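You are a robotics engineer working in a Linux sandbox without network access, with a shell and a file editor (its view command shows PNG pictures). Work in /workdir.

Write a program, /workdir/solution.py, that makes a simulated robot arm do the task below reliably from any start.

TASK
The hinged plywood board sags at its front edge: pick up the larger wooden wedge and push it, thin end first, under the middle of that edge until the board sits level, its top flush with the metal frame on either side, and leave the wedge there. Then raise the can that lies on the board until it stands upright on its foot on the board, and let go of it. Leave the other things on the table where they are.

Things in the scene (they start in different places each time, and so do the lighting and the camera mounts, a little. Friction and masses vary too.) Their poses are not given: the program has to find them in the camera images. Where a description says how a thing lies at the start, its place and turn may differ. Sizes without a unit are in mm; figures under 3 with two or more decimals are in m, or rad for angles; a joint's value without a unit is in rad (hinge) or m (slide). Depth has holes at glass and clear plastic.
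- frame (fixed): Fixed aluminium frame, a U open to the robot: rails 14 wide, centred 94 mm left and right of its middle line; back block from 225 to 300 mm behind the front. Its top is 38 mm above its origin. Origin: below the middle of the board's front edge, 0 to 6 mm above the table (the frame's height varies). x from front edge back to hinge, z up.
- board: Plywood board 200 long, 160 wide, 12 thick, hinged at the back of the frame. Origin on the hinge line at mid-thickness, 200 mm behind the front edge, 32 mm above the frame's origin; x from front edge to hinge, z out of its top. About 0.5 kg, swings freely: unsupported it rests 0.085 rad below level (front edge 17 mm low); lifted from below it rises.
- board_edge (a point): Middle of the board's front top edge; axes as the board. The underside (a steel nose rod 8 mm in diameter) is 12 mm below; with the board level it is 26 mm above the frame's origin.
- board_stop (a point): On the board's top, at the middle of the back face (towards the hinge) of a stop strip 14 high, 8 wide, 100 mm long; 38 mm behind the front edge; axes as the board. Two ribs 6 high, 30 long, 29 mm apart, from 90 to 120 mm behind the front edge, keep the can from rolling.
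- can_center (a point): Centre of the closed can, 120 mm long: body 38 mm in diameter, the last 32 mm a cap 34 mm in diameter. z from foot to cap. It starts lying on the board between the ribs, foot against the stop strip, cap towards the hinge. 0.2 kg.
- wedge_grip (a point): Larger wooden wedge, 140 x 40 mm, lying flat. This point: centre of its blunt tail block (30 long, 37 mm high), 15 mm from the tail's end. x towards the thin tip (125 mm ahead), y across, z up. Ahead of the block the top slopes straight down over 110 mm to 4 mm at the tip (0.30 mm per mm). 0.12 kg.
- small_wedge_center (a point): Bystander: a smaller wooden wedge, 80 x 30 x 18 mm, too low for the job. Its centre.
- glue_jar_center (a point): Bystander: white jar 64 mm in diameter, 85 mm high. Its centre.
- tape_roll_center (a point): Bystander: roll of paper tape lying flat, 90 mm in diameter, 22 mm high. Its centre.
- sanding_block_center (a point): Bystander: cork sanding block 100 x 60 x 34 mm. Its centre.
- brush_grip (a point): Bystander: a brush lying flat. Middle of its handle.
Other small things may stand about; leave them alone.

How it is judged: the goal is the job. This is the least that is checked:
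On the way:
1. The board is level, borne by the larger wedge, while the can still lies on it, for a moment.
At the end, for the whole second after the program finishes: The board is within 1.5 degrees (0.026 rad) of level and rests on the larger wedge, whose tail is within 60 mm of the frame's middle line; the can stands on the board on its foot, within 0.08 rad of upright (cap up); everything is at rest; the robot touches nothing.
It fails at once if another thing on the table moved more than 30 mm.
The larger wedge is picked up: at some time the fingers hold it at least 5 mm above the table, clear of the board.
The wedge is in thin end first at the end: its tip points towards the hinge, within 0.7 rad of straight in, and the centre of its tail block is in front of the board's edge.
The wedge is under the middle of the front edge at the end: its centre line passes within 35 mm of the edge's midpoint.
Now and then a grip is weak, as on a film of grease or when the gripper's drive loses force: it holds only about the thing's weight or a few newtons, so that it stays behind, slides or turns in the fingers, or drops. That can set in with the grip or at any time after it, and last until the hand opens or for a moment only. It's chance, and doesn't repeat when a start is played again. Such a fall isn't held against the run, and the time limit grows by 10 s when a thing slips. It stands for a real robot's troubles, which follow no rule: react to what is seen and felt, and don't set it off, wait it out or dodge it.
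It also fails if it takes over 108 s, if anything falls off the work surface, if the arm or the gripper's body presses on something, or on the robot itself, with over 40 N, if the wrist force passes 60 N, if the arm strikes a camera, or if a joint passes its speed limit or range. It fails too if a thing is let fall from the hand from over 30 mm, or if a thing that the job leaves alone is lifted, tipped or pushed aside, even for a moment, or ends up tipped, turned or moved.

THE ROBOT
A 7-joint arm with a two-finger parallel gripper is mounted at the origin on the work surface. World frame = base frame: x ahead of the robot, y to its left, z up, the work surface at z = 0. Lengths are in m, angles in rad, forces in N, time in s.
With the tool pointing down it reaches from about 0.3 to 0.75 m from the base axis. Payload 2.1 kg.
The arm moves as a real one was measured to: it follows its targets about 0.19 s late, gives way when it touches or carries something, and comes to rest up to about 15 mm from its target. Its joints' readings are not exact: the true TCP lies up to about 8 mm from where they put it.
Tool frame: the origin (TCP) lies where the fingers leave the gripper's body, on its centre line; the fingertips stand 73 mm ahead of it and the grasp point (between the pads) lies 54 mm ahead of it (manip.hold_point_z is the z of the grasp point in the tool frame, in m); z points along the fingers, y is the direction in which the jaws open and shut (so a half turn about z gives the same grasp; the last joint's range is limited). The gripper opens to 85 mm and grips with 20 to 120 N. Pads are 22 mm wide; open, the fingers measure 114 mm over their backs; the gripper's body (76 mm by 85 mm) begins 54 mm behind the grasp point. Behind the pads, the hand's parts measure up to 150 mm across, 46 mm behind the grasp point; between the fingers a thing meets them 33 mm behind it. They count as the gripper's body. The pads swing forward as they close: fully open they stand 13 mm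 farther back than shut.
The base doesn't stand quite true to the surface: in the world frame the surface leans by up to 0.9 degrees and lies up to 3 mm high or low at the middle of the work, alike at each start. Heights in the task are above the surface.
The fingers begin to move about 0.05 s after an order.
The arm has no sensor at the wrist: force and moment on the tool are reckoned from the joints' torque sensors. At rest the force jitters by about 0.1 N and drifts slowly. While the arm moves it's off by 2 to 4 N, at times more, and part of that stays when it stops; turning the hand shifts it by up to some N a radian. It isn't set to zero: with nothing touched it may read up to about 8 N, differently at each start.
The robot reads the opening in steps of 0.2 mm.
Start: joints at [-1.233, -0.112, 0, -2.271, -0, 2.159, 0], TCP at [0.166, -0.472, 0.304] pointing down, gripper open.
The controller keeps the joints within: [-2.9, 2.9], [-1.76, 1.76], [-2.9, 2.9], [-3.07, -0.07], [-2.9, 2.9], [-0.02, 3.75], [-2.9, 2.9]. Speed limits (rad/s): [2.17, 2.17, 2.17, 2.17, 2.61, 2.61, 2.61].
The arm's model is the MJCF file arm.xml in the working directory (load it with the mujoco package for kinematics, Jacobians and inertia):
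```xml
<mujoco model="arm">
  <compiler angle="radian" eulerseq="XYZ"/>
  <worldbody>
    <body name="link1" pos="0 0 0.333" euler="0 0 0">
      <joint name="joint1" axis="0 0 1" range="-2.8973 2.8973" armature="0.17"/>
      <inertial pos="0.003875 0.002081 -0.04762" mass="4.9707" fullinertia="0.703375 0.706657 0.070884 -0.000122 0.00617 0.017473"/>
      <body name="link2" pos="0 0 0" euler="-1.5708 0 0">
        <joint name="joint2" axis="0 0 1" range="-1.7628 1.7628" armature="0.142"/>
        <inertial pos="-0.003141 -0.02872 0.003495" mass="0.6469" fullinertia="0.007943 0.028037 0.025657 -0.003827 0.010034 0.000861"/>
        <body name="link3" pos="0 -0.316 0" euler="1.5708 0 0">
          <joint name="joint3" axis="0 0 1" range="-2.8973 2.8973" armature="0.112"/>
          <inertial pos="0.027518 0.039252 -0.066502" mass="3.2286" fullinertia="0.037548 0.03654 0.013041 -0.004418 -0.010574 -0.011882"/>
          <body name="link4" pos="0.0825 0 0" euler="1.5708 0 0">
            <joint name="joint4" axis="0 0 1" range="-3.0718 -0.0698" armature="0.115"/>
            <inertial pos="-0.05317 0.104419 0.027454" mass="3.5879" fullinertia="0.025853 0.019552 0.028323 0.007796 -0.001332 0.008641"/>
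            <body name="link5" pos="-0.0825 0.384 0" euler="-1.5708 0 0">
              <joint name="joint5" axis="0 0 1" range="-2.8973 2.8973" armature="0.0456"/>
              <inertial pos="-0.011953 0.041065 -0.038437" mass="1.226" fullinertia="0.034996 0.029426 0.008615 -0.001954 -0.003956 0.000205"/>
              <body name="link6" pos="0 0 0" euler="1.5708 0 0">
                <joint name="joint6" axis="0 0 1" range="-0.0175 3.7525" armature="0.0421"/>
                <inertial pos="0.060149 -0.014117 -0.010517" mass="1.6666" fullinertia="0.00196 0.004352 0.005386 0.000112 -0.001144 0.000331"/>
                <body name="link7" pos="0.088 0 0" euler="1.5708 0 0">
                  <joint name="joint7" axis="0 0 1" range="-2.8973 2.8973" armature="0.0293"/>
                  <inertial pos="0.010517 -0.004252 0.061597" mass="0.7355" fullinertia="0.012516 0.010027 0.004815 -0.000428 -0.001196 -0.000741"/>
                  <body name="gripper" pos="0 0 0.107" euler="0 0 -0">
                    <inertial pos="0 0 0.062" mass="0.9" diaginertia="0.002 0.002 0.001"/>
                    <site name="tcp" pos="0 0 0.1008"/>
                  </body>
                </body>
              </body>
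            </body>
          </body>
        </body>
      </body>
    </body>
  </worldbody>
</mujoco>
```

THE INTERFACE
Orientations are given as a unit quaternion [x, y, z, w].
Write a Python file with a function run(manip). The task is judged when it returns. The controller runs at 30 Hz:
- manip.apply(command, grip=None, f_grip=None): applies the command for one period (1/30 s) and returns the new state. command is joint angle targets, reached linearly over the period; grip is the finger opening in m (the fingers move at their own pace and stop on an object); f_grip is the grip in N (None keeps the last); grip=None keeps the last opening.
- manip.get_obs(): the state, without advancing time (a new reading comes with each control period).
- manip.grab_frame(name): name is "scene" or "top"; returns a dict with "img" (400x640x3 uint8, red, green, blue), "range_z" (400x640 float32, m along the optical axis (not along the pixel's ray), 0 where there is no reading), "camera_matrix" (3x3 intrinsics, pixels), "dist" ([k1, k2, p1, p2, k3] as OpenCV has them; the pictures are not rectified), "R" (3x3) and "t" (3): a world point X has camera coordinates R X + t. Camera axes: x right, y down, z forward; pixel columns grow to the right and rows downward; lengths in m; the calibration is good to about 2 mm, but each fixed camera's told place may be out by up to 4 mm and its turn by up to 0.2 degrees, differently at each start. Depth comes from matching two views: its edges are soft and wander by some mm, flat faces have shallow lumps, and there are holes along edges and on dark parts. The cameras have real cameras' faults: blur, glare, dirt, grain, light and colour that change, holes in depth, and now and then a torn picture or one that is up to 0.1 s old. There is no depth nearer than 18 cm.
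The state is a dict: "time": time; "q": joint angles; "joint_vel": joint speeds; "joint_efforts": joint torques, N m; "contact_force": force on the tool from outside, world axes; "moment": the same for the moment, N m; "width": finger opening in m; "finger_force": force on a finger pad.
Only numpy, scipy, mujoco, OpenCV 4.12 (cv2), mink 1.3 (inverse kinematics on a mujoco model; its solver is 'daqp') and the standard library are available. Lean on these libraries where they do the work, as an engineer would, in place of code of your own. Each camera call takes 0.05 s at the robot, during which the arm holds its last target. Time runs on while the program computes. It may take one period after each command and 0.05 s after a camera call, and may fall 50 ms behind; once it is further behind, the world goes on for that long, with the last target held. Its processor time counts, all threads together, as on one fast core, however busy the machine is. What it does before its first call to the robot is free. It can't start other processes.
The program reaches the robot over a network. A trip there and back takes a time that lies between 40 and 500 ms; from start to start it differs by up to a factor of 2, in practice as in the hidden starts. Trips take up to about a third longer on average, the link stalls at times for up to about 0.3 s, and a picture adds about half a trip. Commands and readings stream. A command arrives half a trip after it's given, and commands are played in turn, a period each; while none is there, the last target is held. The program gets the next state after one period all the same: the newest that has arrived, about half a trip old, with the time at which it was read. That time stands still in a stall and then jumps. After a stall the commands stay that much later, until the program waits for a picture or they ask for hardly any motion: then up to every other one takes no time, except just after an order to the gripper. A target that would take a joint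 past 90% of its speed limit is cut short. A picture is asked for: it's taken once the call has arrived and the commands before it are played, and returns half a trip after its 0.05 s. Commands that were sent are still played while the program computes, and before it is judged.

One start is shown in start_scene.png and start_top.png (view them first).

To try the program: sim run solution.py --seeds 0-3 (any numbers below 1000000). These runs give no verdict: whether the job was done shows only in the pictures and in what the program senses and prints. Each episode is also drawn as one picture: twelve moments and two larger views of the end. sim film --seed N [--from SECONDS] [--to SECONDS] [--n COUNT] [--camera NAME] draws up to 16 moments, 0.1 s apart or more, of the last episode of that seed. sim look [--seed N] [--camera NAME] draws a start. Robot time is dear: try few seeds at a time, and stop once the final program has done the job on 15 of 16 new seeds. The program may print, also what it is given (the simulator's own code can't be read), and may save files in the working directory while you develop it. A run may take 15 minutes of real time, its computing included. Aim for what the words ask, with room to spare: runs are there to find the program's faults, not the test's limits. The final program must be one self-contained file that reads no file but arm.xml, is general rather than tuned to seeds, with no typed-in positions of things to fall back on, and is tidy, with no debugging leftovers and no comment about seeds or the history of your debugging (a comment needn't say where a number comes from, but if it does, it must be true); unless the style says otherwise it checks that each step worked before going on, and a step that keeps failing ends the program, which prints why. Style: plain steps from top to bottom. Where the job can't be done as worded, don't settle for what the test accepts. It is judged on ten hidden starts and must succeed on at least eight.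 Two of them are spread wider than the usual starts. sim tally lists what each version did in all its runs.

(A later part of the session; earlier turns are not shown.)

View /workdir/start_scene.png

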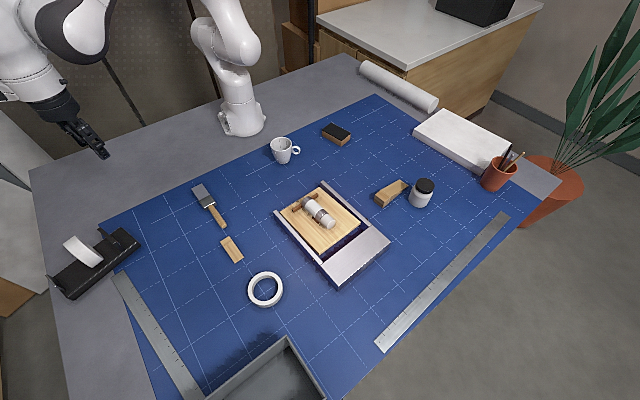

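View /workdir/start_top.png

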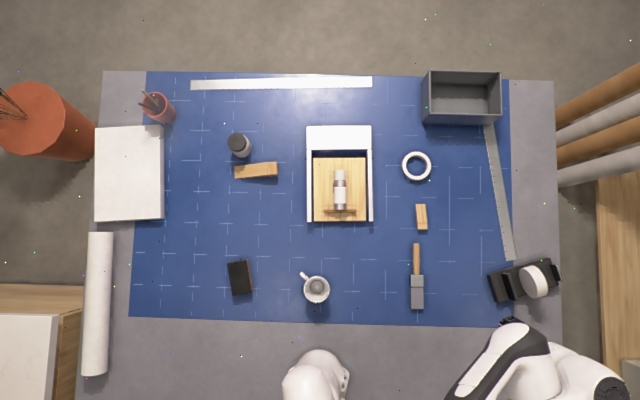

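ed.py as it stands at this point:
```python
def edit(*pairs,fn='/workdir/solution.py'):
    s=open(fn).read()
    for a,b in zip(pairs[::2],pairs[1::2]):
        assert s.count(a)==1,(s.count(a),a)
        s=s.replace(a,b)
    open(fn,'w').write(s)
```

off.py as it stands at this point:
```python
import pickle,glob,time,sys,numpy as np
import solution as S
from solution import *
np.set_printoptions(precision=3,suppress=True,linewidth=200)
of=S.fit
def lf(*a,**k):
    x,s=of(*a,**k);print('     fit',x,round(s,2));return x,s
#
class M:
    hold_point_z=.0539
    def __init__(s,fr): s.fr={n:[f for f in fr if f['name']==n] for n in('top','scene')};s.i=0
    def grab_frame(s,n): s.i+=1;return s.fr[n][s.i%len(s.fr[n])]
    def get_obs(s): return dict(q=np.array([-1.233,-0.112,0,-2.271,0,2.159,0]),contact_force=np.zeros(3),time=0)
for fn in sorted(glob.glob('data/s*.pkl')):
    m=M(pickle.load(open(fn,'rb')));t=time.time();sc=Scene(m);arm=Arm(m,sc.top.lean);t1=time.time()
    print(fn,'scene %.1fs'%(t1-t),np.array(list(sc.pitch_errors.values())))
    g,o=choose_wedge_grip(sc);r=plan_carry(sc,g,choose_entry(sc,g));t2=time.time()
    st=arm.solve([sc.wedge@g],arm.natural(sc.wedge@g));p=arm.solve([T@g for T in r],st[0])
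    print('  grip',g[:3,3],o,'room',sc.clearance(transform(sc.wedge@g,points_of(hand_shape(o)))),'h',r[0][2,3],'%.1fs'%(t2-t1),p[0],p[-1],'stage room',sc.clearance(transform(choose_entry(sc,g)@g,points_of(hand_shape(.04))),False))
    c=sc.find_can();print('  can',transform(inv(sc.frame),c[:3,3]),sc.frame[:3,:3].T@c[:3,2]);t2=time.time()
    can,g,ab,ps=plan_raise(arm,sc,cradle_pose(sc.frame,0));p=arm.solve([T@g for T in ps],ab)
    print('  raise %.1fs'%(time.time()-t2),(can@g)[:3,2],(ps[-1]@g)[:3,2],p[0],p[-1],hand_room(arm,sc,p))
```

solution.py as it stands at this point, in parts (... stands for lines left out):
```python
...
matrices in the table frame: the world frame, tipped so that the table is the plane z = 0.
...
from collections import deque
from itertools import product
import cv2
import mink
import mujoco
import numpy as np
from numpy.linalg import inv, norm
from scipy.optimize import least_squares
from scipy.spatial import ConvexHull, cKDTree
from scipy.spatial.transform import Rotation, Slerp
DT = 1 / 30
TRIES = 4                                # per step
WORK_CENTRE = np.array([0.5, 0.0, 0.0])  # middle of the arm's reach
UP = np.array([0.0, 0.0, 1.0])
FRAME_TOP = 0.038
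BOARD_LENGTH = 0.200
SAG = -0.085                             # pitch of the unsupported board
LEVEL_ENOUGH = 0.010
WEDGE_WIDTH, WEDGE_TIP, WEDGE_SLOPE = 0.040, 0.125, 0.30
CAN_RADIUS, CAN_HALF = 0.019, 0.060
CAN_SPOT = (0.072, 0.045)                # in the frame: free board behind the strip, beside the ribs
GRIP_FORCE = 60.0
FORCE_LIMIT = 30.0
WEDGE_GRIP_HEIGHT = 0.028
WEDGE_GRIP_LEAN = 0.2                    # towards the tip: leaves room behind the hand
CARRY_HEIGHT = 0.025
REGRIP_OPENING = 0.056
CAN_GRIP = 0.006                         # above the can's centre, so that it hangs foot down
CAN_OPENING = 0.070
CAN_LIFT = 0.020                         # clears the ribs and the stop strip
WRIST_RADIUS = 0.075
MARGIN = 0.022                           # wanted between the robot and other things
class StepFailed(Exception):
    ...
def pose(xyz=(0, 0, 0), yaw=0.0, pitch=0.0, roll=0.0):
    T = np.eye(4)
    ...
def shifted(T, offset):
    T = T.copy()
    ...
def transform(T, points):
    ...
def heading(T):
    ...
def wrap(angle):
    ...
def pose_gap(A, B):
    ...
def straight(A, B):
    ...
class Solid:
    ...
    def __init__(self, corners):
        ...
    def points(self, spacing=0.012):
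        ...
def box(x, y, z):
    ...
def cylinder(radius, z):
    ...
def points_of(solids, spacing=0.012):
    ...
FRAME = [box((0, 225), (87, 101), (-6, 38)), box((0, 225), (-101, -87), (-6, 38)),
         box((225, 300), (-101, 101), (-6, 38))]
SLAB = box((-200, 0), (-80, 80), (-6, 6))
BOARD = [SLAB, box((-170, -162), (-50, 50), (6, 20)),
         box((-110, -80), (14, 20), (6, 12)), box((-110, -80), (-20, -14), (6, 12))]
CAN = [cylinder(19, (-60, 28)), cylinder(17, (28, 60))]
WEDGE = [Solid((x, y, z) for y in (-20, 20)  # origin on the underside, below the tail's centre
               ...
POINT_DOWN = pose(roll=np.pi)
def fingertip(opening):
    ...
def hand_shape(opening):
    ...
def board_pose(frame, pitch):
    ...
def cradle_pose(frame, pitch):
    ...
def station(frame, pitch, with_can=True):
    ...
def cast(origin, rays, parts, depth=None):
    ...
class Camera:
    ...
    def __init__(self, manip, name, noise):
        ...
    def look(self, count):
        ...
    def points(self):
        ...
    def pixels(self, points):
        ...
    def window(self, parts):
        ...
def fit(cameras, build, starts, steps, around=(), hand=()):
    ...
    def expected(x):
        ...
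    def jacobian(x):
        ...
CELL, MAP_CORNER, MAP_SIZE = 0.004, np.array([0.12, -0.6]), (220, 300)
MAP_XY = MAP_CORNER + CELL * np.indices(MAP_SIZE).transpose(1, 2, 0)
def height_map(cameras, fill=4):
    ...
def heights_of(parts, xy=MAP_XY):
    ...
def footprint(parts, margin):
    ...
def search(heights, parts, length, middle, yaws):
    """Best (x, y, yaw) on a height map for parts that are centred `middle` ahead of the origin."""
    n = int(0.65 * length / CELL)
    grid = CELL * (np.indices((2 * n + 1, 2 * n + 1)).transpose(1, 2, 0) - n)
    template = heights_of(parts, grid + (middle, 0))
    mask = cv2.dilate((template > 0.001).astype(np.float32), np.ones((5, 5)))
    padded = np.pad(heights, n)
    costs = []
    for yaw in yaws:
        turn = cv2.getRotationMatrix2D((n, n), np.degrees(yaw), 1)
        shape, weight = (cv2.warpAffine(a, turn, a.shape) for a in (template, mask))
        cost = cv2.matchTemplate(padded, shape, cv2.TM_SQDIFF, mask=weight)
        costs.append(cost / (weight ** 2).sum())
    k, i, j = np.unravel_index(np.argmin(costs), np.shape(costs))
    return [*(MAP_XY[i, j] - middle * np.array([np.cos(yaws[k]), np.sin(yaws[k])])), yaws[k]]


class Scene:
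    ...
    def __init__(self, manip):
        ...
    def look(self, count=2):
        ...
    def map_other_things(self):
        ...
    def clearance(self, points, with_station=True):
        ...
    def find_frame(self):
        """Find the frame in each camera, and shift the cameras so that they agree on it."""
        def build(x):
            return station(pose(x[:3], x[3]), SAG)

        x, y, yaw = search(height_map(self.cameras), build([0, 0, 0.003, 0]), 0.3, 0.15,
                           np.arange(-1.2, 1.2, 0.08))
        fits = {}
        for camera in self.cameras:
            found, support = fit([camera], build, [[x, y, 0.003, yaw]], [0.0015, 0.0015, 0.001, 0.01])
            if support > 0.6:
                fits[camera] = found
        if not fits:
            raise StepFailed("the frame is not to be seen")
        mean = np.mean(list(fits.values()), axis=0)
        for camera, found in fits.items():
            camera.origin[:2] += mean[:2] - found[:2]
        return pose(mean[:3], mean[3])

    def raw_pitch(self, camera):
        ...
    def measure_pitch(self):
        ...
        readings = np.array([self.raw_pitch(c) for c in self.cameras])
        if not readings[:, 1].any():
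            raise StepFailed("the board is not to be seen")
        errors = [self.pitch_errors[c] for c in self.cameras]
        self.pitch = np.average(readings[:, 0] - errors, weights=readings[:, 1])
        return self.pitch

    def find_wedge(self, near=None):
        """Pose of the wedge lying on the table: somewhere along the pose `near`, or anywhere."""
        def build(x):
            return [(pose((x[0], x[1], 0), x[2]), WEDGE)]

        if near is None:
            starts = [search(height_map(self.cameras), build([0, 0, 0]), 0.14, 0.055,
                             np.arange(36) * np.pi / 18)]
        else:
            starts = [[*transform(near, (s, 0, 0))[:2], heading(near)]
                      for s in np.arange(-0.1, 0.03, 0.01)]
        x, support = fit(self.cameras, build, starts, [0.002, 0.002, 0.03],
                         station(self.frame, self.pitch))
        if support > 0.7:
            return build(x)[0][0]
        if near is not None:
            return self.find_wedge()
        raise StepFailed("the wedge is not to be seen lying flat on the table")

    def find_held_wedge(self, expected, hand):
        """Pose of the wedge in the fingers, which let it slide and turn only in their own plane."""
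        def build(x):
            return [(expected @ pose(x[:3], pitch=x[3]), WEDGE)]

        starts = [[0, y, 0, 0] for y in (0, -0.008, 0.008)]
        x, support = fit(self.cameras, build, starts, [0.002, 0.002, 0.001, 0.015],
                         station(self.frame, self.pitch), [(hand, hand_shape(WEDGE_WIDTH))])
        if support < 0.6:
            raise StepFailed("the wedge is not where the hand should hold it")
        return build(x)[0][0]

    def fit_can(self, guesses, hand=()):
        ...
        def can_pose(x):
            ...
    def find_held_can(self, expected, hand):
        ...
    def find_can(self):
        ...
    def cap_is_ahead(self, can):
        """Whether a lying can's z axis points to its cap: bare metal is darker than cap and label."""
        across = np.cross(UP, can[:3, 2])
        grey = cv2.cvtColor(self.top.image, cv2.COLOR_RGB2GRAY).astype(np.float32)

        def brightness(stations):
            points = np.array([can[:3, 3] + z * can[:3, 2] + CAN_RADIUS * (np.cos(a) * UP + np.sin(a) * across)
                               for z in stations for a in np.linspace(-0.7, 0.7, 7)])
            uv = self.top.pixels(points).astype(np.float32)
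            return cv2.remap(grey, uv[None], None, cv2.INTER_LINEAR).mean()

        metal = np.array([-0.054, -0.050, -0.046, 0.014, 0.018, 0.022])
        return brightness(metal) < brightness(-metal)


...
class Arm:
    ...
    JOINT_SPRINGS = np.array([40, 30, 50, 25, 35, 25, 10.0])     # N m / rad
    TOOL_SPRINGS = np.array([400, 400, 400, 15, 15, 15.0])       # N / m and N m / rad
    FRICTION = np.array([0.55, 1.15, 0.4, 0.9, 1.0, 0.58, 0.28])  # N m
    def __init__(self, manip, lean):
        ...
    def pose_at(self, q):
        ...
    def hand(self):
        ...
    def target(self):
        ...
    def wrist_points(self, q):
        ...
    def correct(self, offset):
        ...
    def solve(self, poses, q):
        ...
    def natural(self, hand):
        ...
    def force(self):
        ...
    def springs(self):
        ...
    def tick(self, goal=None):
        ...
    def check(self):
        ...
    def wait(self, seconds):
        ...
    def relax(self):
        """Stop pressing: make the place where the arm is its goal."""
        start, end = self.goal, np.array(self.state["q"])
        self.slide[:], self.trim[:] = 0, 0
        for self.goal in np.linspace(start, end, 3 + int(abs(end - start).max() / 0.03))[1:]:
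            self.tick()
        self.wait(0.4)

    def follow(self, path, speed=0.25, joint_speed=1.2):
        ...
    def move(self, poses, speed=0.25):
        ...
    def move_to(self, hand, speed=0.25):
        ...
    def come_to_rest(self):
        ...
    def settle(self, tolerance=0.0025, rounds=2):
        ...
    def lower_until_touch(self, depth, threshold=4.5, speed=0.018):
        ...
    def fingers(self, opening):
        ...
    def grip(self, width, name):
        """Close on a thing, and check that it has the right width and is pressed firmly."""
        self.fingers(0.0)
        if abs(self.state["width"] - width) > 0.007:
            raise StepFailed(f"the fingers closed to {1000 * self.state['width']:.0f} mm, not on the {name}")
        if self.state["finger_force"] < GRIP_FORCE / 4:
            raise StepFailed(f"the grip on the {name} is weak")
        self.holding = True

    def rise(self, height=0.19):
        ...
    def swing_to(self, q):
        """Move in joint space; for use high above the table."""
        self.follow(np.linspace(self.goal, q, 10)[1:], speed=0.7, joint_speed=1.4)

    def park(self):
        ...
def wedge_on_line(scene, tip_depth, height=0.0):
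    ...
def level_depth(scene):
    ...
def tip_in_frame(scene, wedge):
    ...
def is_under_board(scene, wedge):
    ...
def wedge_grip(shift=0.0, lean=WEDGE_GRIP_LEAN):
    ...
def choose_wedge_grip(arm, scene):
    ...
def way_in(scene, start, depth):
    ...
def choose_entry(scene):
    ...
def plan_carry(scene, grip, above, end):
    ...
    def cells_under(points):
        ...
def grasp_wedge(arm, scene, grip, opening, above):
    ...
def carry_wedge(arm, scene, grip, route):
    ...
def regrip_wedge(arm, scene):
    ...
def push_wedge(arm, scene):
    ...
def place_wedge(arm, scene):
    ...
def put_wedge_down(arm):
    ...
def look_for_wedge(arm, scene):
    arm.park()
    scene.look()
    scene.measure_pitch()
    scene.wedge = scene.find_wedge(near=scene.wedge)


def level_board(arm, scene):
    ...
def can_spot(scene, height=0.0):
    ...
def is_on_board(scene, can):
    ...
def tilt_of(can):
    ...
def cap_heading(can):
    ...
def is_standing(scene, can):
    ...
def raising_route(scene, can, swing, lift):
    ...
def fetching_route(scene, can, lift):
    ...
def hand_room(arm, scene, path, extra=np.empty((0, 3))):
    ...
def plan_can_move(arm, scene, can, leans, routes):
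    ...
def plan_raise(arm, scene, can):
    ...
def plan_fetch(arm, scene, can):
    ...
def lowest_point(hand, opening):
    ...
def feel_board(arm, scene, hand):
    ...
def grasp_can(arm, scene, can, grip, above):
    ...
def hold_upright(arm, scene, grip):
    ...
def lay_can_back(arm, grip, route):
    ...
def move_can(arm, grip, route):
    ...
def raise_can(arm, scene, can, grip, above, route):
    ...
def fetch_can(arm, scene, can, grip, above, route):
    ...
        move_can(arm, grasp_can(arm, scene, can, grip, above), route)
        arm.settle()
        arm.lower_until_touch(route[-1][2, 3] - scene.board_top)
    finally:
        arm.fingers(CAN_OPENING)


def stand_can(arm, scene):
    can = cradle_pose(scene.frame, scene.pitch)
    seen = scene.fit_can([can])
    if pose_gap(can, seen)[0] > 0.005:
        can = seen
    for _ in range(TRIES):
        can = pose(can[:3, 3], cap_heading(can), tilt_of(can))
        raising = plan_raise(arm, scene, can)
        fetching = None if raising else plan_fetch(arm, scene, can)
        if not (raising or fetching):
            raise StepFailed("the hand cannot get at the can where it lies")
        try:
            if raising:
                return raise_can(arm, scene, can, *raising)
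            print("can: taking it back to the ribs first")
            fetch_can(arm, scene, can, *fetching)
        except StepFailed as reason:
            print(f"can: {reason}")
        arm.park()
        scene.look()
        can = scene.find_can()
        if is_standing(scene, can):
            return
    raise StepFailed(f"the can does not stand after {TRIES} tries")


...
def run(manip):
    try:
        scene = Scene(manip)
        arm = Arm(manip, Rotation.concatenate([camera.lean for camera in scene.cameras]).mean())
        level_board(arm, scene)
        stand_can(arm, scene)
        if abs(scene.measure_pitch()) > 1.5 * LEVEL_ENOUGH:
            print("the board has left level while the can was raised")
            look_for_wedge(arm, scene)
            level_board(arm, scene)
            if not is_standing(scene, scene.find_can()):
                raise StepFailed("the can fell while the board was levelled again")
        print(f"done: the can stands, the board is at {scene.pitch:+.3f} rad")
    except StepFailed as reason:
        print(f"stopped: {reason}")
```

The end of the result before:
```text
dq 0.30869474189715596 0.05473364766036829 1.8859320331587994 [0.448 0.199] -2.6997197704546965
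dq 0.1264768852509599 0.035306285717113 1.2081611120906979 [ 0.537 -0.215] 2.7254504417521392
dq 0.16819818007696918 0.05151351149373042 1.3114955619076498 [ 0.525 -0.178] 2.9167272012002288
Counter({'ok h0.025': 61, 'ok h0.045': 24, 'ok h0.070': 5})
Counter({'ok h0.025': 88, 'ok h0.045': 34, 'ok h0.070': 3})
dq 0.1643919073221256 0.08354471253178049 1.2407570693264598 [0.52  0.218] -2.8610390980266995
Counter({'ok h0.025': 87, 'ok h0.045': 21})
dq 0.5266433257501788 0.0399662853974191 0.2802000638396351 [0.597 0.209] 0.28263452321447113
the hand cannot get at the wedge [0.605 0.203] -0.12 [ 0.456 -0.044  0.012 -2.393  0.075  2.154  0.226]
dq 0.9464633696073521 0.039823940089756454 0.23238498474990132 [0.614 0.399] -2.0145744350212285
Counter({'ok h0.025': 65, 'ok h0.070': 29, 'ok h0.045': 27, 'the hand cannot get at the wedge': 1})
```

```bash
cd /workdir; python - <<'E'
from ed import edit
edit('''        """Move in joint space; for use high above the table."""
        self.follow(np.linspace(self.goal, q, 10)[1:], speed=0.7, joint_speed=1.4)
''','''        """Move in joint space, high above the table; the hand goes no lower than at either end."""
        path = np.linspace(self.goal, q, 16)
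        hands = [self.pose_at(joints) for joints in path]
        floor = min(hands[0][2, 3], hands[-1][2, 3])
        for k, hand in enumerate(hands):
            if hand[2, 3] < floor:
                lifted = self.solve([shifted(hand, (floor - hand[2, 3]) * UP)], path[k])
                if lifted is None:
                    raise StepFailed("the arm cannot swing clear of the table")
                path[k] = lifted[0]
        self.follow(path[1:], speed=0.7, joint_speed=1.4)
''','''def stand_can(arm, scene):
    can = cradle_pose(scene.frame, scene.pitch)
    seen = scene.fit_can([can])
    if pose_gap(can, seen)[0] > 0.005:
        can = seen
    for _ in range(TRIES):
''','''def look_for_can(arm, scene):
    arm.park()
    scene.look()
    return scene.find_can()


def stand_can(arm, scene):
    can = cradle_pose(scene.frame, scene.pitch)
    try:
        in_cradle = pose_gap(can, scene.fit_can([can]))[0] < 0.006
    except StepFailed:
        in_cradle = False
    if not in_cradle:
        can = look_for_can(arm, scene)
    for _ in range(TRIES):
''','''        arm.park()
        scene.look()
        can = scene.find_can()
        if is''','''        can = look_for_can(arm, scene)
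        if is''','if not is_standing(scene, scene.find_can()):','if not is_standing(scene, look_for_can(arm, scene)):',
'''        for self.goal in np.linspace(start, end, 3 + int(abs(end - start).max() / 0.03))[1:]:
''','''        for q in np.linspace(start, end, 3 + int(abs(end - start).max() / 0.03))[1:]:
            self.goal = q
''')
E
cat > t6.py <<'E'
exec(open('off.py').read().split('for fn in')[0])
am=np.argmin
def spy(c,*a,**k):
    c=np.array(c)
    if c.ndim==3:
        o=c.copy();kk,i,j=np.unravel_index(am(o),o.shape);b=o.min();fl=o[(kk+18)%len(o),i-4:i+5,j-4:j+5].min();o[:,max(i-12,0):i+12,max(j-12,0):j+12]=9
        _,i,j=np.unravel_index(am(o),o.shape);print(len(o),np.sqrt([b,fl,o.min()])*1e3,MAP_XY[i,j],end=' | ')
    return am(c,*a,**k)
np.argmin=spy
for fn in sorted(glob.glob('data/s*.pkl')):
    sc=Scene(M(pickle.load(open(fn,'rb'))));print()
E
python t6.py; sed -n '735,$p' solution.py; awk 'length>104' solution.py | wc -l
```

```text
30 [ 8.623 21.972 20.427] [0.604 0.188] | 36 [ 3.326 13.333 10.489] [ 0.568 -0.308] | 
30 [ 7.785 21.703 19.815] [0.576 0.04 ] | 36 [ 5.023 13.323  9.701] [ 0.444 -0.34 ] | 
30 [ 7.778 21.902 19.664] [ 0.652 -0.008] | 36 [ 6.237 14.38  10.209] [0.444 0.424] | 
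30 [ 8.659 21.349 20.006] [ 0.636 -0.044] | 36 [ 4.776 14.087  9.598] [ 0.52  -0.216] | 
30 [ 7.8   22.116 19.812] [0.62  0.092] | 36 [ 5.516 13.188  9.092] [0.512 0.408] | 
30 [ 6.843 21.894 19.458] [0.624 0.06 ] | 36 [ 5.127 13.942  9.854] [ 0.472 -0.212] | 
30 [ 8.166 21.665 20.029] [0.684 0.036] | 36 [ 5.795 12.268  8.951] [0.588 0.324] | 
30 [ 7.517 21.959 19.425] [0.576 0.056] | 36 [ 7.367 14.859 10.762] [ 0.272 -0.216] | 
        path = np.linspace(self.goal, q, 16)
        hands = [self.pose_at(joints) for joints in path]
        floor = min(hands[0][2, 3], hands[-1][2, 3])
        for k, hand in enumerate(hands):
            if hand[2, 3] < floor:
                lifted = self.solve([shifted(hand, (floor - hand[2, 3]) * UP)], path[k])
                if lifted is None:
                    raise StepFailed("the arm cannot swing clear of the table")
                path[k] = lifted[0]
        self.follow(path[1:], speed=0.7, joint_speed=1.4)

    def park(self):
        """Get out of the cameras' way."""
        self.rise()
        self.swing_to(np.r_[self.home[:6], self.goal[6]])
        self.wait(0.3)


# ---------------------------------------------------------------- step 1: the wedge

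def wedge_on_line(scene, tip_depth, height=0.0):
    """Pose of the wedge on the frame's middle line, its tip `tip_depth` behind the front edge."""
    wedge = scene.frame @ pose((tip_depth - WEDGE_TIP, 0, 0))
    wedge[2, 3] = height
    return wedge


def level_depth(scene):
    """How far behind the edge the tip must be for the slope to bear the nose rod at level height."""
    return (scene.frame[2, 3] + 0.026 - 0.004) / WEDGE_SLOPE + 0.003


def tip_in_frame(scene, wedge):
    return transform(inv(scene.frame) @ wedge, (WEDGE_TIP, 0, 0))


def is_under_board(scene, wedge):
    x, y, _ = tip_in_frame(scene, wedge)
    return 0 < x < 0.15 and abs(y) < 0.08 and abs(wrap(heading(wedge) - heading(scene.frame))) < 1.0


def wedge_grip(shift=0.0, lean=WEDGE_GRIP_LEAN):
    """Pose of the hand on the wedge, `shift` ahead of the tail's centre."""
    return pose((shift, 0, WEDGE_GRIP_HEIGHT - 0.06 * shift), pitch=lean) @ POINT_DOWN


def choose_wedge_grip(arm, scene):
    """Grip, opening and joint angles above the wedge; near its centre of mass if there is room."""
    if is_under_board(scene, scene.wedge):
        grips = [wedge_grip()]
    else:
        grips = [wedge_grip(shift, lean) for lean in (WEDGE_GRIP_LEAN, 0.0, -0.15)
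                 for shift in (0.033, 0.015, 0.0, 0.055)]
    options = list(product((0.075, 0.066, 0.058), grips))
    shapes = {opening: points_of(hand_shape(opening)) for opening, _ in options[::len(grips)]}
    rooms = np.minimum(MARGIN, [scene.clearance(transform(scene.wedge @ grip, shapes[opening]))
                                for opening, grip in options])
    for k in np.argsort(-rooms, kind="stable")[:(rooms > 0.004).sum()]:
        opening, grip = options[k]
        hand = scene.wedge @ grip
        path = arm.solve([hand, shifted(hand, 0.14 * UP)], arm.natural(hand))
        if path is not None and path[:, 3].max() < -0.75:
            return grip, opening, path[-1]
    raise StepFailed("the hand cannot get at the wedge")


def way_in(scene, start, depth):
    """Wedge poses along the table from `start` to `depth`; it is on the middle line halfway in."""
    halfway, end = wedge_on_line(scene, 0.05), wedge_on_line(scene, depth)
    if tip_in_frame(scene, start)[0] > 0.04:
        return straight(start, end)
    return straight(start, halfway) + straight(halfway, end)


def choose_entry(scene):
    """Where to set the wedge down before the edge: straight on, or askew if that leaves more room."""
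    wedge = points_of(WEDGE)
    body = np.vstack([wedge, transform(wedge_grip(), points_of(hand_shape(REGRIP_OPENING), 0.02))])
    entries, rooms = [], []
    for size, side, offset in product((0, 0.2, 0.4, 0.6, 0.8, 1.0), (-1, 1), (0, 0.02, 0.04)):
        tip = pose((-0.018 - 0.02 * np.sin(size), -side * offset, -scene.frame[2, 3]), side * size)
        entry = scene.frame @ tip @ pose((-WEDGE_TIP, 0, 0))
        way = [entry] + way_in(scene, entry, 0.06)
        x, y, _ = np.vstack([transform(inv(scene.frame) @ T, wedge) for T in way]).T
        if not ((x > -0.012) & (abs(y) > 0.072)).any():  # clear of the rails
            entries.append(entry)
            rooms.append(scene.clearance(np.vstack([transform(T, body) for T in way]), False))
            if rooms[-1] > MARGIN:
                break
    if max(rooms) < 0.004:
        raise StepFailed("there is no room for the wedge in front of the board")
    return entries[np.argmax(rooms)]


def plan_carry(scene, grip, above, end):
    """Wedge poses from where it lies to above `end`: low and around things, so a fall is harmless.

    Tries many cubic curves in (x, y, yaw), the least bent first, at one height after another.
    """
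    wound = above[0] + above[2] - above[6]  # the wedge must turn the way that unwinds the last joint
    yaw = wound + wrap(heading(scene.wedge) - wound)
    first, last = np.r_[scene.wedge[:2, 3], yaw], np.r_[end[:2, 3], heading(end)]
    s = np.linspace(0, 1, 25)[:, None]
    bends = np.random.default_rng(0).normal(size=(1500, 2, 3)) * (0.15, 0.15, 1.2)
    bends *= np.linspace(0, 1, len(bends))[:, None, None] ** 0.7
    routes = first + s * (last - first) + np.hstack([3 * s * (1 - s) ** 2, 3 * s ** 2 * (1 - s)]) @ bends
    twist = abs(routes[..., 2] - np.arctan2(routes[..., 1], routes[..., 0])).max(1)
    radius = norm(routes[..., :2], axis=2)
    routes = routes[(twist <= max(2.6, twist[0])) & (radius.min(1) >= min(0.34, radius[0].min()))
                    & (radius.max(1) <= max(0.68, radius[0].max()))]

    def cells_under(points):
        xy = (routes[..., :1] + 1j * routes[..., 1:2]
              + np.exp(1j * routes[..., 2:]) * (points[:, 0] + 1j * points[:, 1]))
        return tuple(np.clip(np.round((v - low) / CELL).astype(int), 0, size - 1)
                     for v, low, size in zip((xy.real, xy.imag), MAP_CORNER, MAP_SIZE))

    ground = np.maximum(scene.others, heights_of(station(scene.frame, scene.pitch)))
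    outline = np.array(list(product(np.linspace(-0.015, WEDGE_TIP, 7), (-0.02, 0.02))))
    fingers = np.array([(0, -0.035), (0, 0.035)]) + grip[:2, 3]
    knuckles = np.array([(-0.005, -0.06), (0.025, -0.06), (-0.005, 0.06), (0.025, 0.06),
                         (-0.025, -0.02), (-0.025, 0.02)]) + grip[:2, 3]
    layers = [(0.0, cells_under(np.vstack([outline, fingers]))), (0.055, cells_under(knuckles))]
    for height in (CARRY_HEIGHT, 0.045, 0.07, 0.11):
        room = np.inf
        for above, cells in layers:
            free = (ground < height + above - 0.016).astype(np.uint8)
            room = np.minimum(room, CELL * cv2.distanceTransform(free, cv2.DIST_L2, 5)[cells].min(2))
        at_ends = np.minimum(room[0, 0] + 0.08 * s, room[0, -1] + 0.08 * (1 - s)).T
        clear = (room >= np.clip(at_ends - CELL, 0.006, 0.026)).all(1)
        if clear.any():
            return [pose((x, y, height), yaw) for x, y, yaw in routes[clear.argmax()]]
    raise StepFailed("there is no free way for the wedge")


def grasp_wedge(arm, scene, grip, opening, above):
    hand = scene.wedge @ grip
    arm.opening = opening
    arm.swing_to(above)
    arm.move_to(shifted(hand, 0.08 * UP))
    arm.settle(0.003)
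    arm.move_to(hand, 0.08)
    arm.settle()
    arm.grip(WEDGE_WIDTH, "wedge")


def carry_wedge(arm, scene, grip, route):
    """Carry the wedge to the board, see that it is off the table, and set it down."""
    arm.move_to(route[0] @ grip, 0.1)
    arm.come_to_rest()
    arm.move([T @ grip for T in route[1:]], 0.2)
    if route[-1][2, 3] > CARRY_HEIGHT:
        arm.settle(0.004)
        arm.move_to(shifted(route[-1], (CARRY_HEIGHT - route[-1][2, 3]) * UP) @ grip, 0.1)
    arm.settle()
    scene.look()
    expected = arm.hand() @ inv(grip)
    wedge = scene.find_held_wedge(expected, arm.hand())
    gap = transform(wedge, WEDGE[0].corners)[:, 2].min()
    if gap < 0.006:
        raise StepFailed("the wedge hangs down to the table")

    # Where the wedge is seen also tells how far the joints' readings misplace the hand.
    along, sideways, _ = transform(inv(expected), wedge[:3, 3])
    arm.correct(expected[:3, :2] @ (np.clip(along, -0.01, 0.01), sideways))
    entry = shifted(route[-1], -route[-1][2, 3] * UP)
    arm.move_to(shifted(entry, (CARRY_HEIGHT - gap + 0.006) * UP) @ grip, 0.04)
    arm.lower_until_touch(0.020)
    return entry


def regrip_wedge(arm, scene):
    """Let the wedge lie flat, however it sat in the fingers, and take it by the tail."""
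    arm.fingers(REGRIP_OPENING)
    arm.move_to(scene.wedge @ wedge_grip(), 0.06)
    arm.settle(0.003)
    arm.grip(WEDGE_WIDTH, "wedge")


def push_wedge(arm, scene):
    """Slide the held wedge along the table until the board is seen to be level."""
    grip = wedge_grip()
    grip[2, 3] = arm.hand()[2, 3] - 0.0015  # keeps the wedge lightly on the table
    depth = level_depth(scene) - 0.008
    for _ in range(4):
        way = way_in(scene, arm.target() @ inv(grip), depth)
        scene.wedge = way[-1]
        arm.move([T @ grip for T in way], 0.06)
        arm.settle(0.003, rounds=1)
        scene.look()
        pitch = scene.measure_pitch()
        print(f"board at {pitch:+.3f} rad with the wedge {1000 * depth:.0f} mm in")
        if abs(pitch) < 0.004:
            return
        depth -= pitch * BOARD_LENGTH / WEDGE_SLOPE
        if abs(depth - level_depth(scene)) > 0.018 or depth > WEDGE_TIP - 0.018:
            raise StepFailed("the wedge does not follow the fingers")


def place_wedge(arm, scene):
    """One try: grasp the wedge, bring it to the board unless it is there, push it in, let go."""
    grip, opening, above = choose_wedge_grip(arm, scene)
    if is_under_board(scene, scene.wedge):
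        grasp_wedge(arm, scene, grip, opening, above)
    else:
        route = plan_carry(scene, grip, above, choose_entry(scene))
        grasp_wedge(arm, scene, grip, opening, above)
        scene.wedge = carry_wedge(arm, scene, grip, route)
        regrip_wedge(arm, scene)
    push_wedge(arm, scene)
    arm.fingers(0.066)
    arm.rise()
    scene.look()
    pitch = scene.measure_pitch()
    print(f"board at {pitch:+.3f} rad on the released wedge")
    if abs(pitch) > LEVEL_ENOUGH:
        raise StepFailed("the board is not level")


def put_wedge_down(arm):
    """After a failed try: set the wedge on the table if it is still held, and open the hand."""
    drop = arm.hand()[2, 3] - WEDGE_GRIP_HEIGHT
    if arm.holding and drop > 0.006:
        arm.holding = False
        arm.relax()
        arm.lower_until_touch(drop, threshold=10.0, speed=0.03)
    arm.fingers(REGRIP_OPENING)


def look_for_wedge(arm, scene):
    arm.park()
    scene.look()
    scene.measure_pitch()
    scene.wedge = scene.find_wedge(near=scene.wedge)


def level_board(arm, scene):
    for attempt in range(TRIES):
        if attempt > 0:
            look_for_wedge(arm, scene)
        try:
            return place_wedge(arm, scene)
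        except StepFailed as reason:
            print(f"wedge: {reason}")
            put_wedge_down(arm)
    raise StepFailed(f"the board is not level after {TRIES} tries")


# ---------------------------------------------------------------- step 2: the can

def can_spot(scene, height=0.0):
    """Centre of the can when it stands `height` above its place on the board."""
    return transform(scene.frame, (*CAN_SPOT, FRAME_TOP + CAN_HALF + height))


def is_on_board(scene, can):
    x, y, z = transform(inv(scene.frame), can[:3, 3])
    return 0 < x < BOARD_LENGTH and abs(y) < 0.08 and z > FRAME_TOP


def tilt_of(can):
    return np.arccos(np.clip(can[2, 2], -1, 1))


def cap_heading(can):
    return np.arctan2(can[1, 2], can[0, 2])


def is_standing(scene, can):
    return tilt_of(can) < 0.12 and is_on_board(scene, can)


def raising_route(scene, can, swing, lift):
    """Poses that raise a lying can while it swings about the vertical.

    The foot stays low and the jaws stay level, so that a can that slips comes down on the board
    without being sent rolling.
    """
    start, end = transform(can, (0, 0, -CAN_HALF)), can_spot(scene)
    poses = []
    for s in np.linspace(0, 1, 19):
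        tilt = (1 - s) * tilt_of(can)
        foot = start + s ** 1.5 * (end - start)
        foot[2] = scene.board_top + lift + CAN_RADIUS * np.sin(tilt)
        poses.append(pose(foot, cap_heading(can) + swing * s ** 1.3, tilt) @ pose((0, 0, CAN_HALF)))
    return poses


def fetching_route(scene, can, lift):
    """Poses that carry a lying can back to above the ribs."""
    start = can.copy()
    end = cradle_pose(scene.frame, 0.0) @ pose((0, 0, 0.008))
    start[2, 3] = end[2, 3] = scene.board_top + lift + CAN_RADIUS
    return [start] + straight(start, end)


def hand_room(arm, scene, path, extra=np.empty((0, 3))):
    """Least room around the hand, what it holds and the wrist, along a joint path above the board."""
    shape = points_of(hand_shape(2 * CAN_RADIUS), 0.03)
    hands = [arm.pose_at(q) for q in path]
    points = np.vstack([transform(T, shape) for T in hands])
    held = np.vstack([transform(T, extra) for T in hands])
    wrist = np.vstack([arm.wrist_points(q) for q in path])
    return min(scene.clearance(np.vstack([points, held]), with_station=False),
               points[:, 2].min() - scene.board_top,
               min(scene.clearance(wrist), wrist[:, 2].min()) - WRIST_RADIUS)


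def plan_can_move(arm, scene, can, leans, routes):
    """The first grip and route that the arm can follow with room to spare, or None.

    Returns the grip, the joint angles above the can, and the route.
    """
    open_hand, can_points = points_of(hand_shape(CAN_OPENING), 0.02), points_of(CAN, 0.03)
    bearing = np.arctan2(can[1, 3], can[0, 3])
    for lean, flip in product(leans, (0, np.pi)):
        grip = pose((0, 0, CAN_GRIP), pitch=np.pi / 2 + lean) @ pose(yaw=np.pi + flip)
        hand = can @ grip
        if abs(wrap(heading(hand) - bearing)) > 2.2:
            continue
        if scene.clearance(transform(hand, open_hand), can[2, 3] < scene.board_top) < 0.004:
            continue
        start = arm.solve([hand, shifted(hand, 0.07 * UP)], arm.natural(hand))
        if start is None:
            continue
        for route in routes:
            path = arm.solve([T @ grip for T in route], start[0])
            if (path is not None and abs(np.diff(path, axis=0)).max() < 0.55
                    and hand_room(arm, scene, path, transform(inv(grip), can_points)) > 0.012):
                return grip, start[1], route
    return None


def plan_raise(arm, scene, can):
    """Plan to raise the can; the hand leans towards the cap, so it ends pointing below the horizontal.

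    The swing brings it to one side of the can, where the wrist has room; if it can, to the side
    from which it does not hide the can from the oblique camera.
    """
    spot = can_spot(scene)
    bearing = np.arctan2(spot[1], spot[0])
    away = np.sign(np.cross(spot, spot - scene.side.origin)[2])
    routes = [raising_route(scene, can, wrap(bearing - side * turn - cap_heading(can)), lift)
              for lift, side, turn in product((CAN_LIFT, 0.07), (away, -away), (1.3, 1.7))]
    return plan_can_move(arm, scene, can, (0.45, 0.35, 0.25, 0.15, 0.06), routes)


def plan_fetch(arm, scene, can):
    routes = [fetching_route(scene, can, lift) for lift in (CAN_LIFT, 0.07)]
    return plan_can_move(arm, scene, can, (0.0, -0.25, 0.25, -0.5, 0.5), routes)


def lowest_point(hand, opening):
    return transform(hand, np.vstack([solid.corners for solid in hand_shape(opening)]))[:, 2].min()


def feel_board(arm, scene, hand):
    """Touch the board with the fingers astride the can, to learn the hand's true height."""
    arm.move_to(shifted(hand, (scene.board_top + 0.014 - lowest_point(hand, CAN_OPENING)) * UP), 0.08)
    arm.settle()
    if not arm.lower_until_touch(0.03):
        raise StepFailed("the fingers did not meet the board")
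    error = scene.board_top - lowest_point(arm.hand(), CAN_OPENING)
    if abs(error) > 0.016:
        raise StepFailed("the fingers came down on the can")
    arm.correct(error * UP)
    arm.height_known = True


def grasp_can(arm, scene, can, grip, above):
    """Grip the lying can with the fingertips below its axis but above the ribs."""
    hand = can @ grip
    hand = shifted(hand, (can[2, 3] - 0.011 - lowest_point(hand, 2 * CAN_RADIUS)) * UP)
    arm.opening = CAN_OPENING
    arm.swing_to(above)
    arm.settle(0.004)
    if not arm.height_known:
        feel_board(arm, scene, hand)
    arm.move_to(hand, 0.06)
    arm.settle(0.002)
    arm.grip(2 * CAN_RADIUS, "can")
    return inv(can) @ arm.hand()


def hold_upright(arm, scene, grip):
    """Look at the can in the hand and move the hand until the can hangs upright over its place.

    Updates `grip` to what is seen, and returns the height of the can's foot above the board.
    """
    for corrections_left in (2, 1, 0):
        arm.settle()
        scene.look()
        can = scene.find_held_can(arm.hand() @ inv(grip), arm.hand())
        grip[:] = inv(can) @ arm.hand()
        foot = transform(can, (0, 0, -CAN_HALF)) - can_spot(scene, -CAN_HALF)
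        tilt, off = tilt_of(can), norm(foot[:2])
        print(f"can held {tilt:.3f} rad from upright, {1000 * off:.0f} mm from its place")
        if (tilt < 0.07 and off < 0.006) or not corrections_left:
            break
        upright = pose(can_spot(scene, 0.015))
        upright[:3, :3] = Rotation.align_vectors([UP], [can[:3, 2]])[0].as_matrix() @ can[:3, :3]
        path = arm.solve(straight(arm.target(), upright @ grip), arm.goal)
        if path is None or hand_room(arm, scene, path) < 0.010:
            break
        arm.follow(path, 0.08, 0.6)
    if tilt > 0.18 or off > 0.012:  # a can tilted less than this rocks back onto its foot
        raise StepFailed("the can has turned in the fingers")
    return foot[2]


def lay_can_back(arm, grip, route):
    """After a failed try: take a can that is still held back the way it came, and let go of it."""
    if arm.holding:
        now = arm.target() @ inv(grip)
        reached = int(np.argmin([pose_gap(now, T)[1] for T in route]))
        way = [T @ grip for T in route[reached::-1]]
        try:
            arm.move(straight(arm.target(), way[0]) + way[1:], 0.12)
            arm.settle(0.004)
            arm.lower_until_touch(0.1, speed=0.025)
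        except StepFailed as reason:
            print(f"can: {reason}")
    arm.fingers(CAN_OPENING)


def move_can(arm, grip, route):
    arm.move_to(route[0] @ grip, 0.08)
    arm.come_to_rest()
    arm.move([T @ grip for T in route[1:]], 0.15)


def raise_can(arm, scene, can, grip, above, route):
    """Grasp the lying can, turn it upright, set it down, let go and draw back."""
    try:
        grip = grasp_can(arm, scene, can, grip, above)
        move_can(arm, grip, route)
        gap = hold_upright(arm, scene, grip)
        arm.lower_until_touch(max(gap, 0.0) + 0.012)
    except StepFailed:
        lay_can_back(arm, grip, route)
        raise
    arm.fingers(0.085)
    arm.move_to(shifted(arm.target(), 0.015 * UP) @ pose((0, 0, -0.075)), 0.1)
    arm.come_to_rest()
    scene.look()
    if not is_standing(scene, scene.fit_can([pose(can_spot(scene))])):
        raise StepFailed("the can did not stay upright")


def fetch_can(arm, scene, can, grip, above, route):
    """Lay a can that cannot be raised where it lies back between the ribs."""
    try:
        move_can(arm, grasp_can(arm, scene, can, grip, above), route)
        arm.settle()
        arm.lower_until_touch(route[-1][2, 3] - scene.board_top)
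    finally:
        arm.fingers(CAN_OPENING)


def look_for_can(arm, scene):
    arm.park()
    scene.look()
    return scene.find_can()


def stand_can(arm, scene):
    can = cradle_pose(scene.frame, scene.pitch)
    try:
        in_cradle = pose_gap(can, scene.fit_can([can]))[0] < 0.006
    except StepFailed:
        in_cradle = False
    if not in_cradle:
        can = look_for_can(arm, scene)
    for _ in range(TRIES):
        can = pose(can[:3, 3], cap_heading(can), tilt_of(can))
        raising = plan_raise(arm, scene, can)
        fetching = None if raising else plan_fetch(arm, scene, can)
        if not (raising or fetching):
            raise StepFailed("the hand cannot get at the can where it lies")
        try:
            if raising:
                return raise_can(arm, scene, can, *raising)
            print("can: taking it back to the ribs first")
            fetch_can(arm, scene, can, *fetching)
        except StepFailed as reason:
            print(f"can: {reason}")
        can = look_for_can(arm, scene)
        if is_standing(scene, can):
            return
    raise StepFailed(f"the can does not stand after {TRIES} tries")


# ---------------------------------------------------------------- the job

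def run(manip):
    try:
        scene = Scene(manip)
        arm = Arm(manip, Rotation.concatenate([camera.lean for camera in scene.cameras]).mean())
        level_board(arm, scene)
        stand_can(arm, scene)
        if abs(scene.measure_pitch()) > 1.5 * LEVEL_ENOUGH:
            print("the board has left level while the can was raised")
            look_for_wedge(arm, scene)
            level_board(arm, scene)
            if not is_standing(scene, look_for_can(arm, scene)):
                raise StepFailed("the can fell while the board was levelled again")
        print(f"done: the can stands, the board is at {scene.pitch:+.3f} rad")
    except StepFailed as reason:
        print(f"stopped: {reason}")
3
```

```bash
cd /workdir; python - <<'E'
from ed import edit
s=open('solution.py').read()
def between(a,b,new):
    global s
    i=s.index(a);j=s.index(b) if b else len(s);s=s[:i]+new+s[j:]
between('    def find_wedge(','    def find_held_wedge(','''    def find_wedge(self, near=None):
        """Pose of the wedge lying on the table: somewhere along the pose `near`, or anywhere."""
        def build(x):
            return [(pose((x[0], x[1], 0), x[2]), WEDGE)]

        def guesses():
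            if near is not None:
                yield [[*transform(near, (s, 0, 0))[:2], heading(near)]
                       for s in np.arange(-0.1, 0.03, 0.01)]
            for place in search(height_map(self.cameras), build([0, 0, 0]), 0.14, 0.055,
                                np.arange(36) * np.pi / 18):
                yield [place]

        for starts in guesses():
            x, support = fit(self.cameras, build, starts, [0.002, 0.002, 0.03],
                             station(self.frame, self.pitch))
            if support > 0.74:
                return build(x)[0][0]
        raise StepFailed("the wedge is not to be seen lying flat on the table")

''')
between('def lay_can_back(','def move_can(','''def lay_can_back(arm, grip, route):
    """After a failed try: take a can that is still held back the way it came, and let go of it."""
    try:
        if arm.holding:
            now = arm.target() @ inv(grip)
            reached = int(np.argmin([pose_gap(now, T)[1] for T in route]))
            way = [T @ grip for T in route[reached::-1]]
            path = arm.solve(straight(arm.target(), way[0]) + way[1:], arm.goal)
            if path is not None:
                arm.follow(path, 0.12)
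            arm.settle(0.004)
            arm.lower_until_touch(route[0][2, 3] - CAN_RADIUS, speed=0.025)
    finally:
        arm.fingers(CAN_OPENING)


''')
open('solution.py','w').write(s)
edit('''    """Best (x, y, yaw) on a height map for parts that are centred `middle` ahead of the origin."""''',
'''    """The best few (x, y, yaw) on a height map, for parts centred `middle` ahead of their origin."""''',
'''    k, i, j = np.unravel_index(np.argmin(costs), np.shape(costs))
    return [*(MAP_XY[i, j] - middle * np.array([np.cos(yaws[k]), np.sin(yaws[k])])), yaws[k]]
''','''    costs, places = np.array(costs), []
    for _ in range(3):
        k, i, j = np.unravel_index(costs.argmin(), costs.shape)
        ahead = np.array([np.cos(yaws[k]), np.sin(yaws[k])])
        places.append([*(MAP_XY[i, j] - middle * ahead), yaws[k]])
        costs[:, norm(MAP_XY - MAP_XY[i, j], axis=2) < length / 2] = np.inf
    return places
''','np.arange(-1.2, 1.2, 0.08))','np.arange(-1.2, 1.2, 0.08))[0]',
'def wedge_on_line(scene, tip_depth, height=0.0):','def wedge_on_line(scene, tip_depth):',
'''    wedge = scene.frame @ pose((tip_depth - WEDGE_TIP, 0, 0))
    wedge[2, 3] = height
    return wedge
''','''    return scene.frame @ pose((tip_depth - WEDGE_TIP, 0, -scene.frame[2, 3]))
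''','''    options = list(product((0.075, 0.066, 0.058), grips))
    shapes = {opening: points_of(hand_shape(opening)) for opening, _ in options[::len(grips)]}
''','''    shapes = {opening: points_of(hand_shape(opening)) for opening in (0.075, 0.066, 0.058)}
    options = list(product(shapes, grips))
''','''        for above, cells in layers:
            free = (ground < height + above - 0.016)''','''        for underside, cells in layers:
            free = (ground < height + underside - 0.016)''',
'''    The foot stays low and the jaws stay level, so that a can that slips comes down on the board
    without being sent rolling.
''','''    The foot stays low and the jaws stay level, so a can that slips has only a short, straight fall.
''','low and around things, so a fall is harmless.','low and around things, in case it falls.',
'''    routes = first + s * (last - first) + np.hstack([3 * s * (1 - s) ** 2, 3 * s ** 2 * (1 - s)]) @ bends
''','''    routes = first + s * (last - first) + 3 * s * (1 - s) * np.hstack([1 - s, s]) @ bends
''','''            points = np.array([can[:3, 3] + z * can[:3, 2] + CAN_RADIUS * (np.cos(a) * UP + np.sin(a) * across)
                               for z in stations for a in np.linspace(-0.7, 0.7, 7)])
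''','''            points = np.vstack([transform(can, (0, 0, z)) + arc for z in stations])
''','''        across = np.cross(UP, can[:3, 2])
''','''        angles = np.linspace(-0.7, 0.7, 7)[:, None]
        arc = CAN_RADIUS * (np.cos(angles) * UP + np.sin(angles) * np.cross(UP, can[:3, 2]))
''','''            raise StepFailed(f"the fingers closed to {1000 * self.state['width']:.0f} mm, not on the {name}")''',
'''            raise StepFailed(f"the fingers did not close on the {name}")''',
'        if path is not None and path[:, 3].max() < -0.75:\n','        if path is not None and path[:, 3].max() < -0.75:  # the elbow has reach to spare\n')
E
cat > t7.py <<'E'
exec(open('off.py').read().split('for fn in')[0])
for fn in sorted(glob.glob('data/s*.pkl')):
    sc=Scene(M(pickle.load(open(fn,'rb'))));b=lambda x:[(pose((x[0], x[1], 0), x[2]), WEDGE)]
    print([round(float(fit(sc.cameras,b,[p],[.002,.002,.03],station(sc.frame,SAG))[1]),2) for p in search(height_map(sc.cameras),b([0,0,0]),.14,.055,np.arange(36)*np.pi/18)], sc.cap_is_ahead(cradle_pose(sc.frame,SAG)))
E
python t7.py
cat > x2.py <<'E'
_pr=plan_raise;_c=[0]
def plan_raise(*a):
    _c[0]+=1
    return None if _c[0]==2 else _pr(*a)
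E
cat > x3.py <<'E'
_hu=hold_upright;_c=[0]
def hold_upright(*a):
    _c[0]+=1;r=_hu(*a)
    if _c[0]==1: raise StepFailed('TEST lay back')
    return r
_sc=stand_can
def stand_can(arm,scene):
    _sc(arm,scene);m=scene.measure_pitch
    def once(): scene.measure_pitch=m;return .03
    scene.measure_pitch=once
E
( cat solution.py; echo VERB=0; cat harness.py; echo "SLIPS=[(3,3.3,4.0,.06)]"; cat slip.py x2.py ) > dev_a.py; ( cat solution.py; echo VERB=0; cat harness.py x3.py ) > dev_b.py
sim run dev_a.py --seeds 20 > oa.txt & sim run dev_b.py --seeds 21 > ob.txt; wait; cat oa.txt ob.txt | grep -v fit
```

```text
[0.96, 0.3, 0.61] True
[0.91, 0.48, 0.51] True
[0.91, 0.35, 0.56] True
[0.95, 0.49, 0.28] True
[0.92, 0.52, 0.3] True
[0.94, 0.32, 0.52] True
[0.9, 0.58, 0.29] True
[0.96, 0.3, 0.62] True
seed 20: ran (75.19 s, 0.78 s of it while the program computed)
  peaks (forces smoothed over 0.04 s; joint_speed as a share of its limit): {'wrist_N': 15.27, 'joint_speed': 0.6}
  printed:
      0.0     choose_wedge_grip [0.    0.    0.028] 0.058 frame [ 0.497  0.    -0.   ] 0.01
      0.0     plan_carry h 0.045 skew 0.00
      9.8     grip 39.3 mm 60 N
     10.8 wedge: the thing slipped out of the fingers
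     14.6     choose_wedge_grip [0.    0.    0.028] 0.058 frame [ 0.497  0.    -0.   ] 0.01
     14.6     plan_carry h 0.045 skew 0.00
     23.4     grip 39.3 mm 60 N
     33.1     correct [-6.912 -1.153  0.008]
     38.1     lower_until_touch 1.9s True err [5.9 1.3 1.3] ang 0.018 F [-3.3 -1.6 -1.5] z 0.0272
     41.7     grip 38.9 mm 60 N
     44.5 board at +0.011 rad with the wedge 68 mm in
     47.4 board at +0.003 rad with the wedge 61 mm in
     50.4 board at +0.003 rad on the released wedge
     57.2     lower_until_touch 1.5s True err [ 0.1 -0.   0. ] ang 0.000 F [-2.8 -2.2  6. ] z 0.0563
     57.2     correct [-0.    -0.    -3.272]
     59.2     grip 36.1 mm 61 N
     64.9 can held 0.008 rad from upright, 2 mm from its place
     68.2     lower_until_touch 3.3s True err [1.  0.1 0.1] ang 0.003 F [-0.4 -0.4 -2.4] z 0.1115
     70.8 done: the can stands, the board is at +0.003 rad
     70.8 final pitch [np.float64(0.0049), np.float64(0.0048)]
     70.8 data/r19194616.pkl
seed 20 drawn, picture: /workdir/pics/film_35_20.png
1 run
seed 21: ran (75.26 s, 1.02 s of it while the program computed)
  peaks (forces smoothed over 0.04 s; joint_speed as a share of its limit): {'wrist_N': 8.97, 'joint_speed': 0.65}
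  printed:
      0.0     choose_wedge_grip [0.033 0.    0.026] 0.075 frame [0.589 0.019 0.004] -0.23
      0.0     plan_carry h 0.025 skew 0.00
     10.2 wedge: the grip on the wedge is weak
     15.8     choose_wedge_grip [0.033 0.    0.026] 0.075 frame [0.589 0.019 0.004] -0.23
     15.8     plan_carry h 0.025 skew 0.00
     24.7     grip 39.1 mm 61 N
     30.1     correct [-4.381  8.513 -0.04 ]
     33.5     lower_until_touch 1.3s True err [ 2.6  0.7 -0. ] ang 0.009 F [-0.6  1.8  1.8] z 0.0264
     36.0     grip 39.3 mm 60 N
     39.7 board at -0.013 rad with the wedge 81 mm in
     42.0 board at +0.001 rad with the wedge 90 mm in
     44.9 board at +0.000 rad on the released wedge
     51.6     lower_until_touch 1.5s True err [0.1 0.  0.2] ang 0.000 F [-0.8  2.2  3.2] z 0.0600
     51.6     correct [-0.    -0.    -3.673]
     53.7     grip 36.1 mm 61 N
     59.0 can held 0.046 rad from upright, 10 mm from its place
     61.4 can held 0.008 rad from upright, 0 mm from its place
     64.2     lower_until_touch 1.5s True err [ 2.3  0.2 -0. ] ang 0.005 F [-1.  -1.2  5.7] z 0.1165
     64.9 can: TEST lay back
     68.3     find_can [0.073 0.047 0.1  ] axis [-0.006  0.02   1.   ]
     68.3 the board has left level while the can was raised
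     70.8 stopped: the wedge is not to be seen lying flat on the table
     70.8 final pitch [np.float64(-0.0037), np.float64(0.001)]
     70.8 data/r19178457.pkl
seed 21 drawn, picture: /workdir/pics/film_36_21.png
1 run
```

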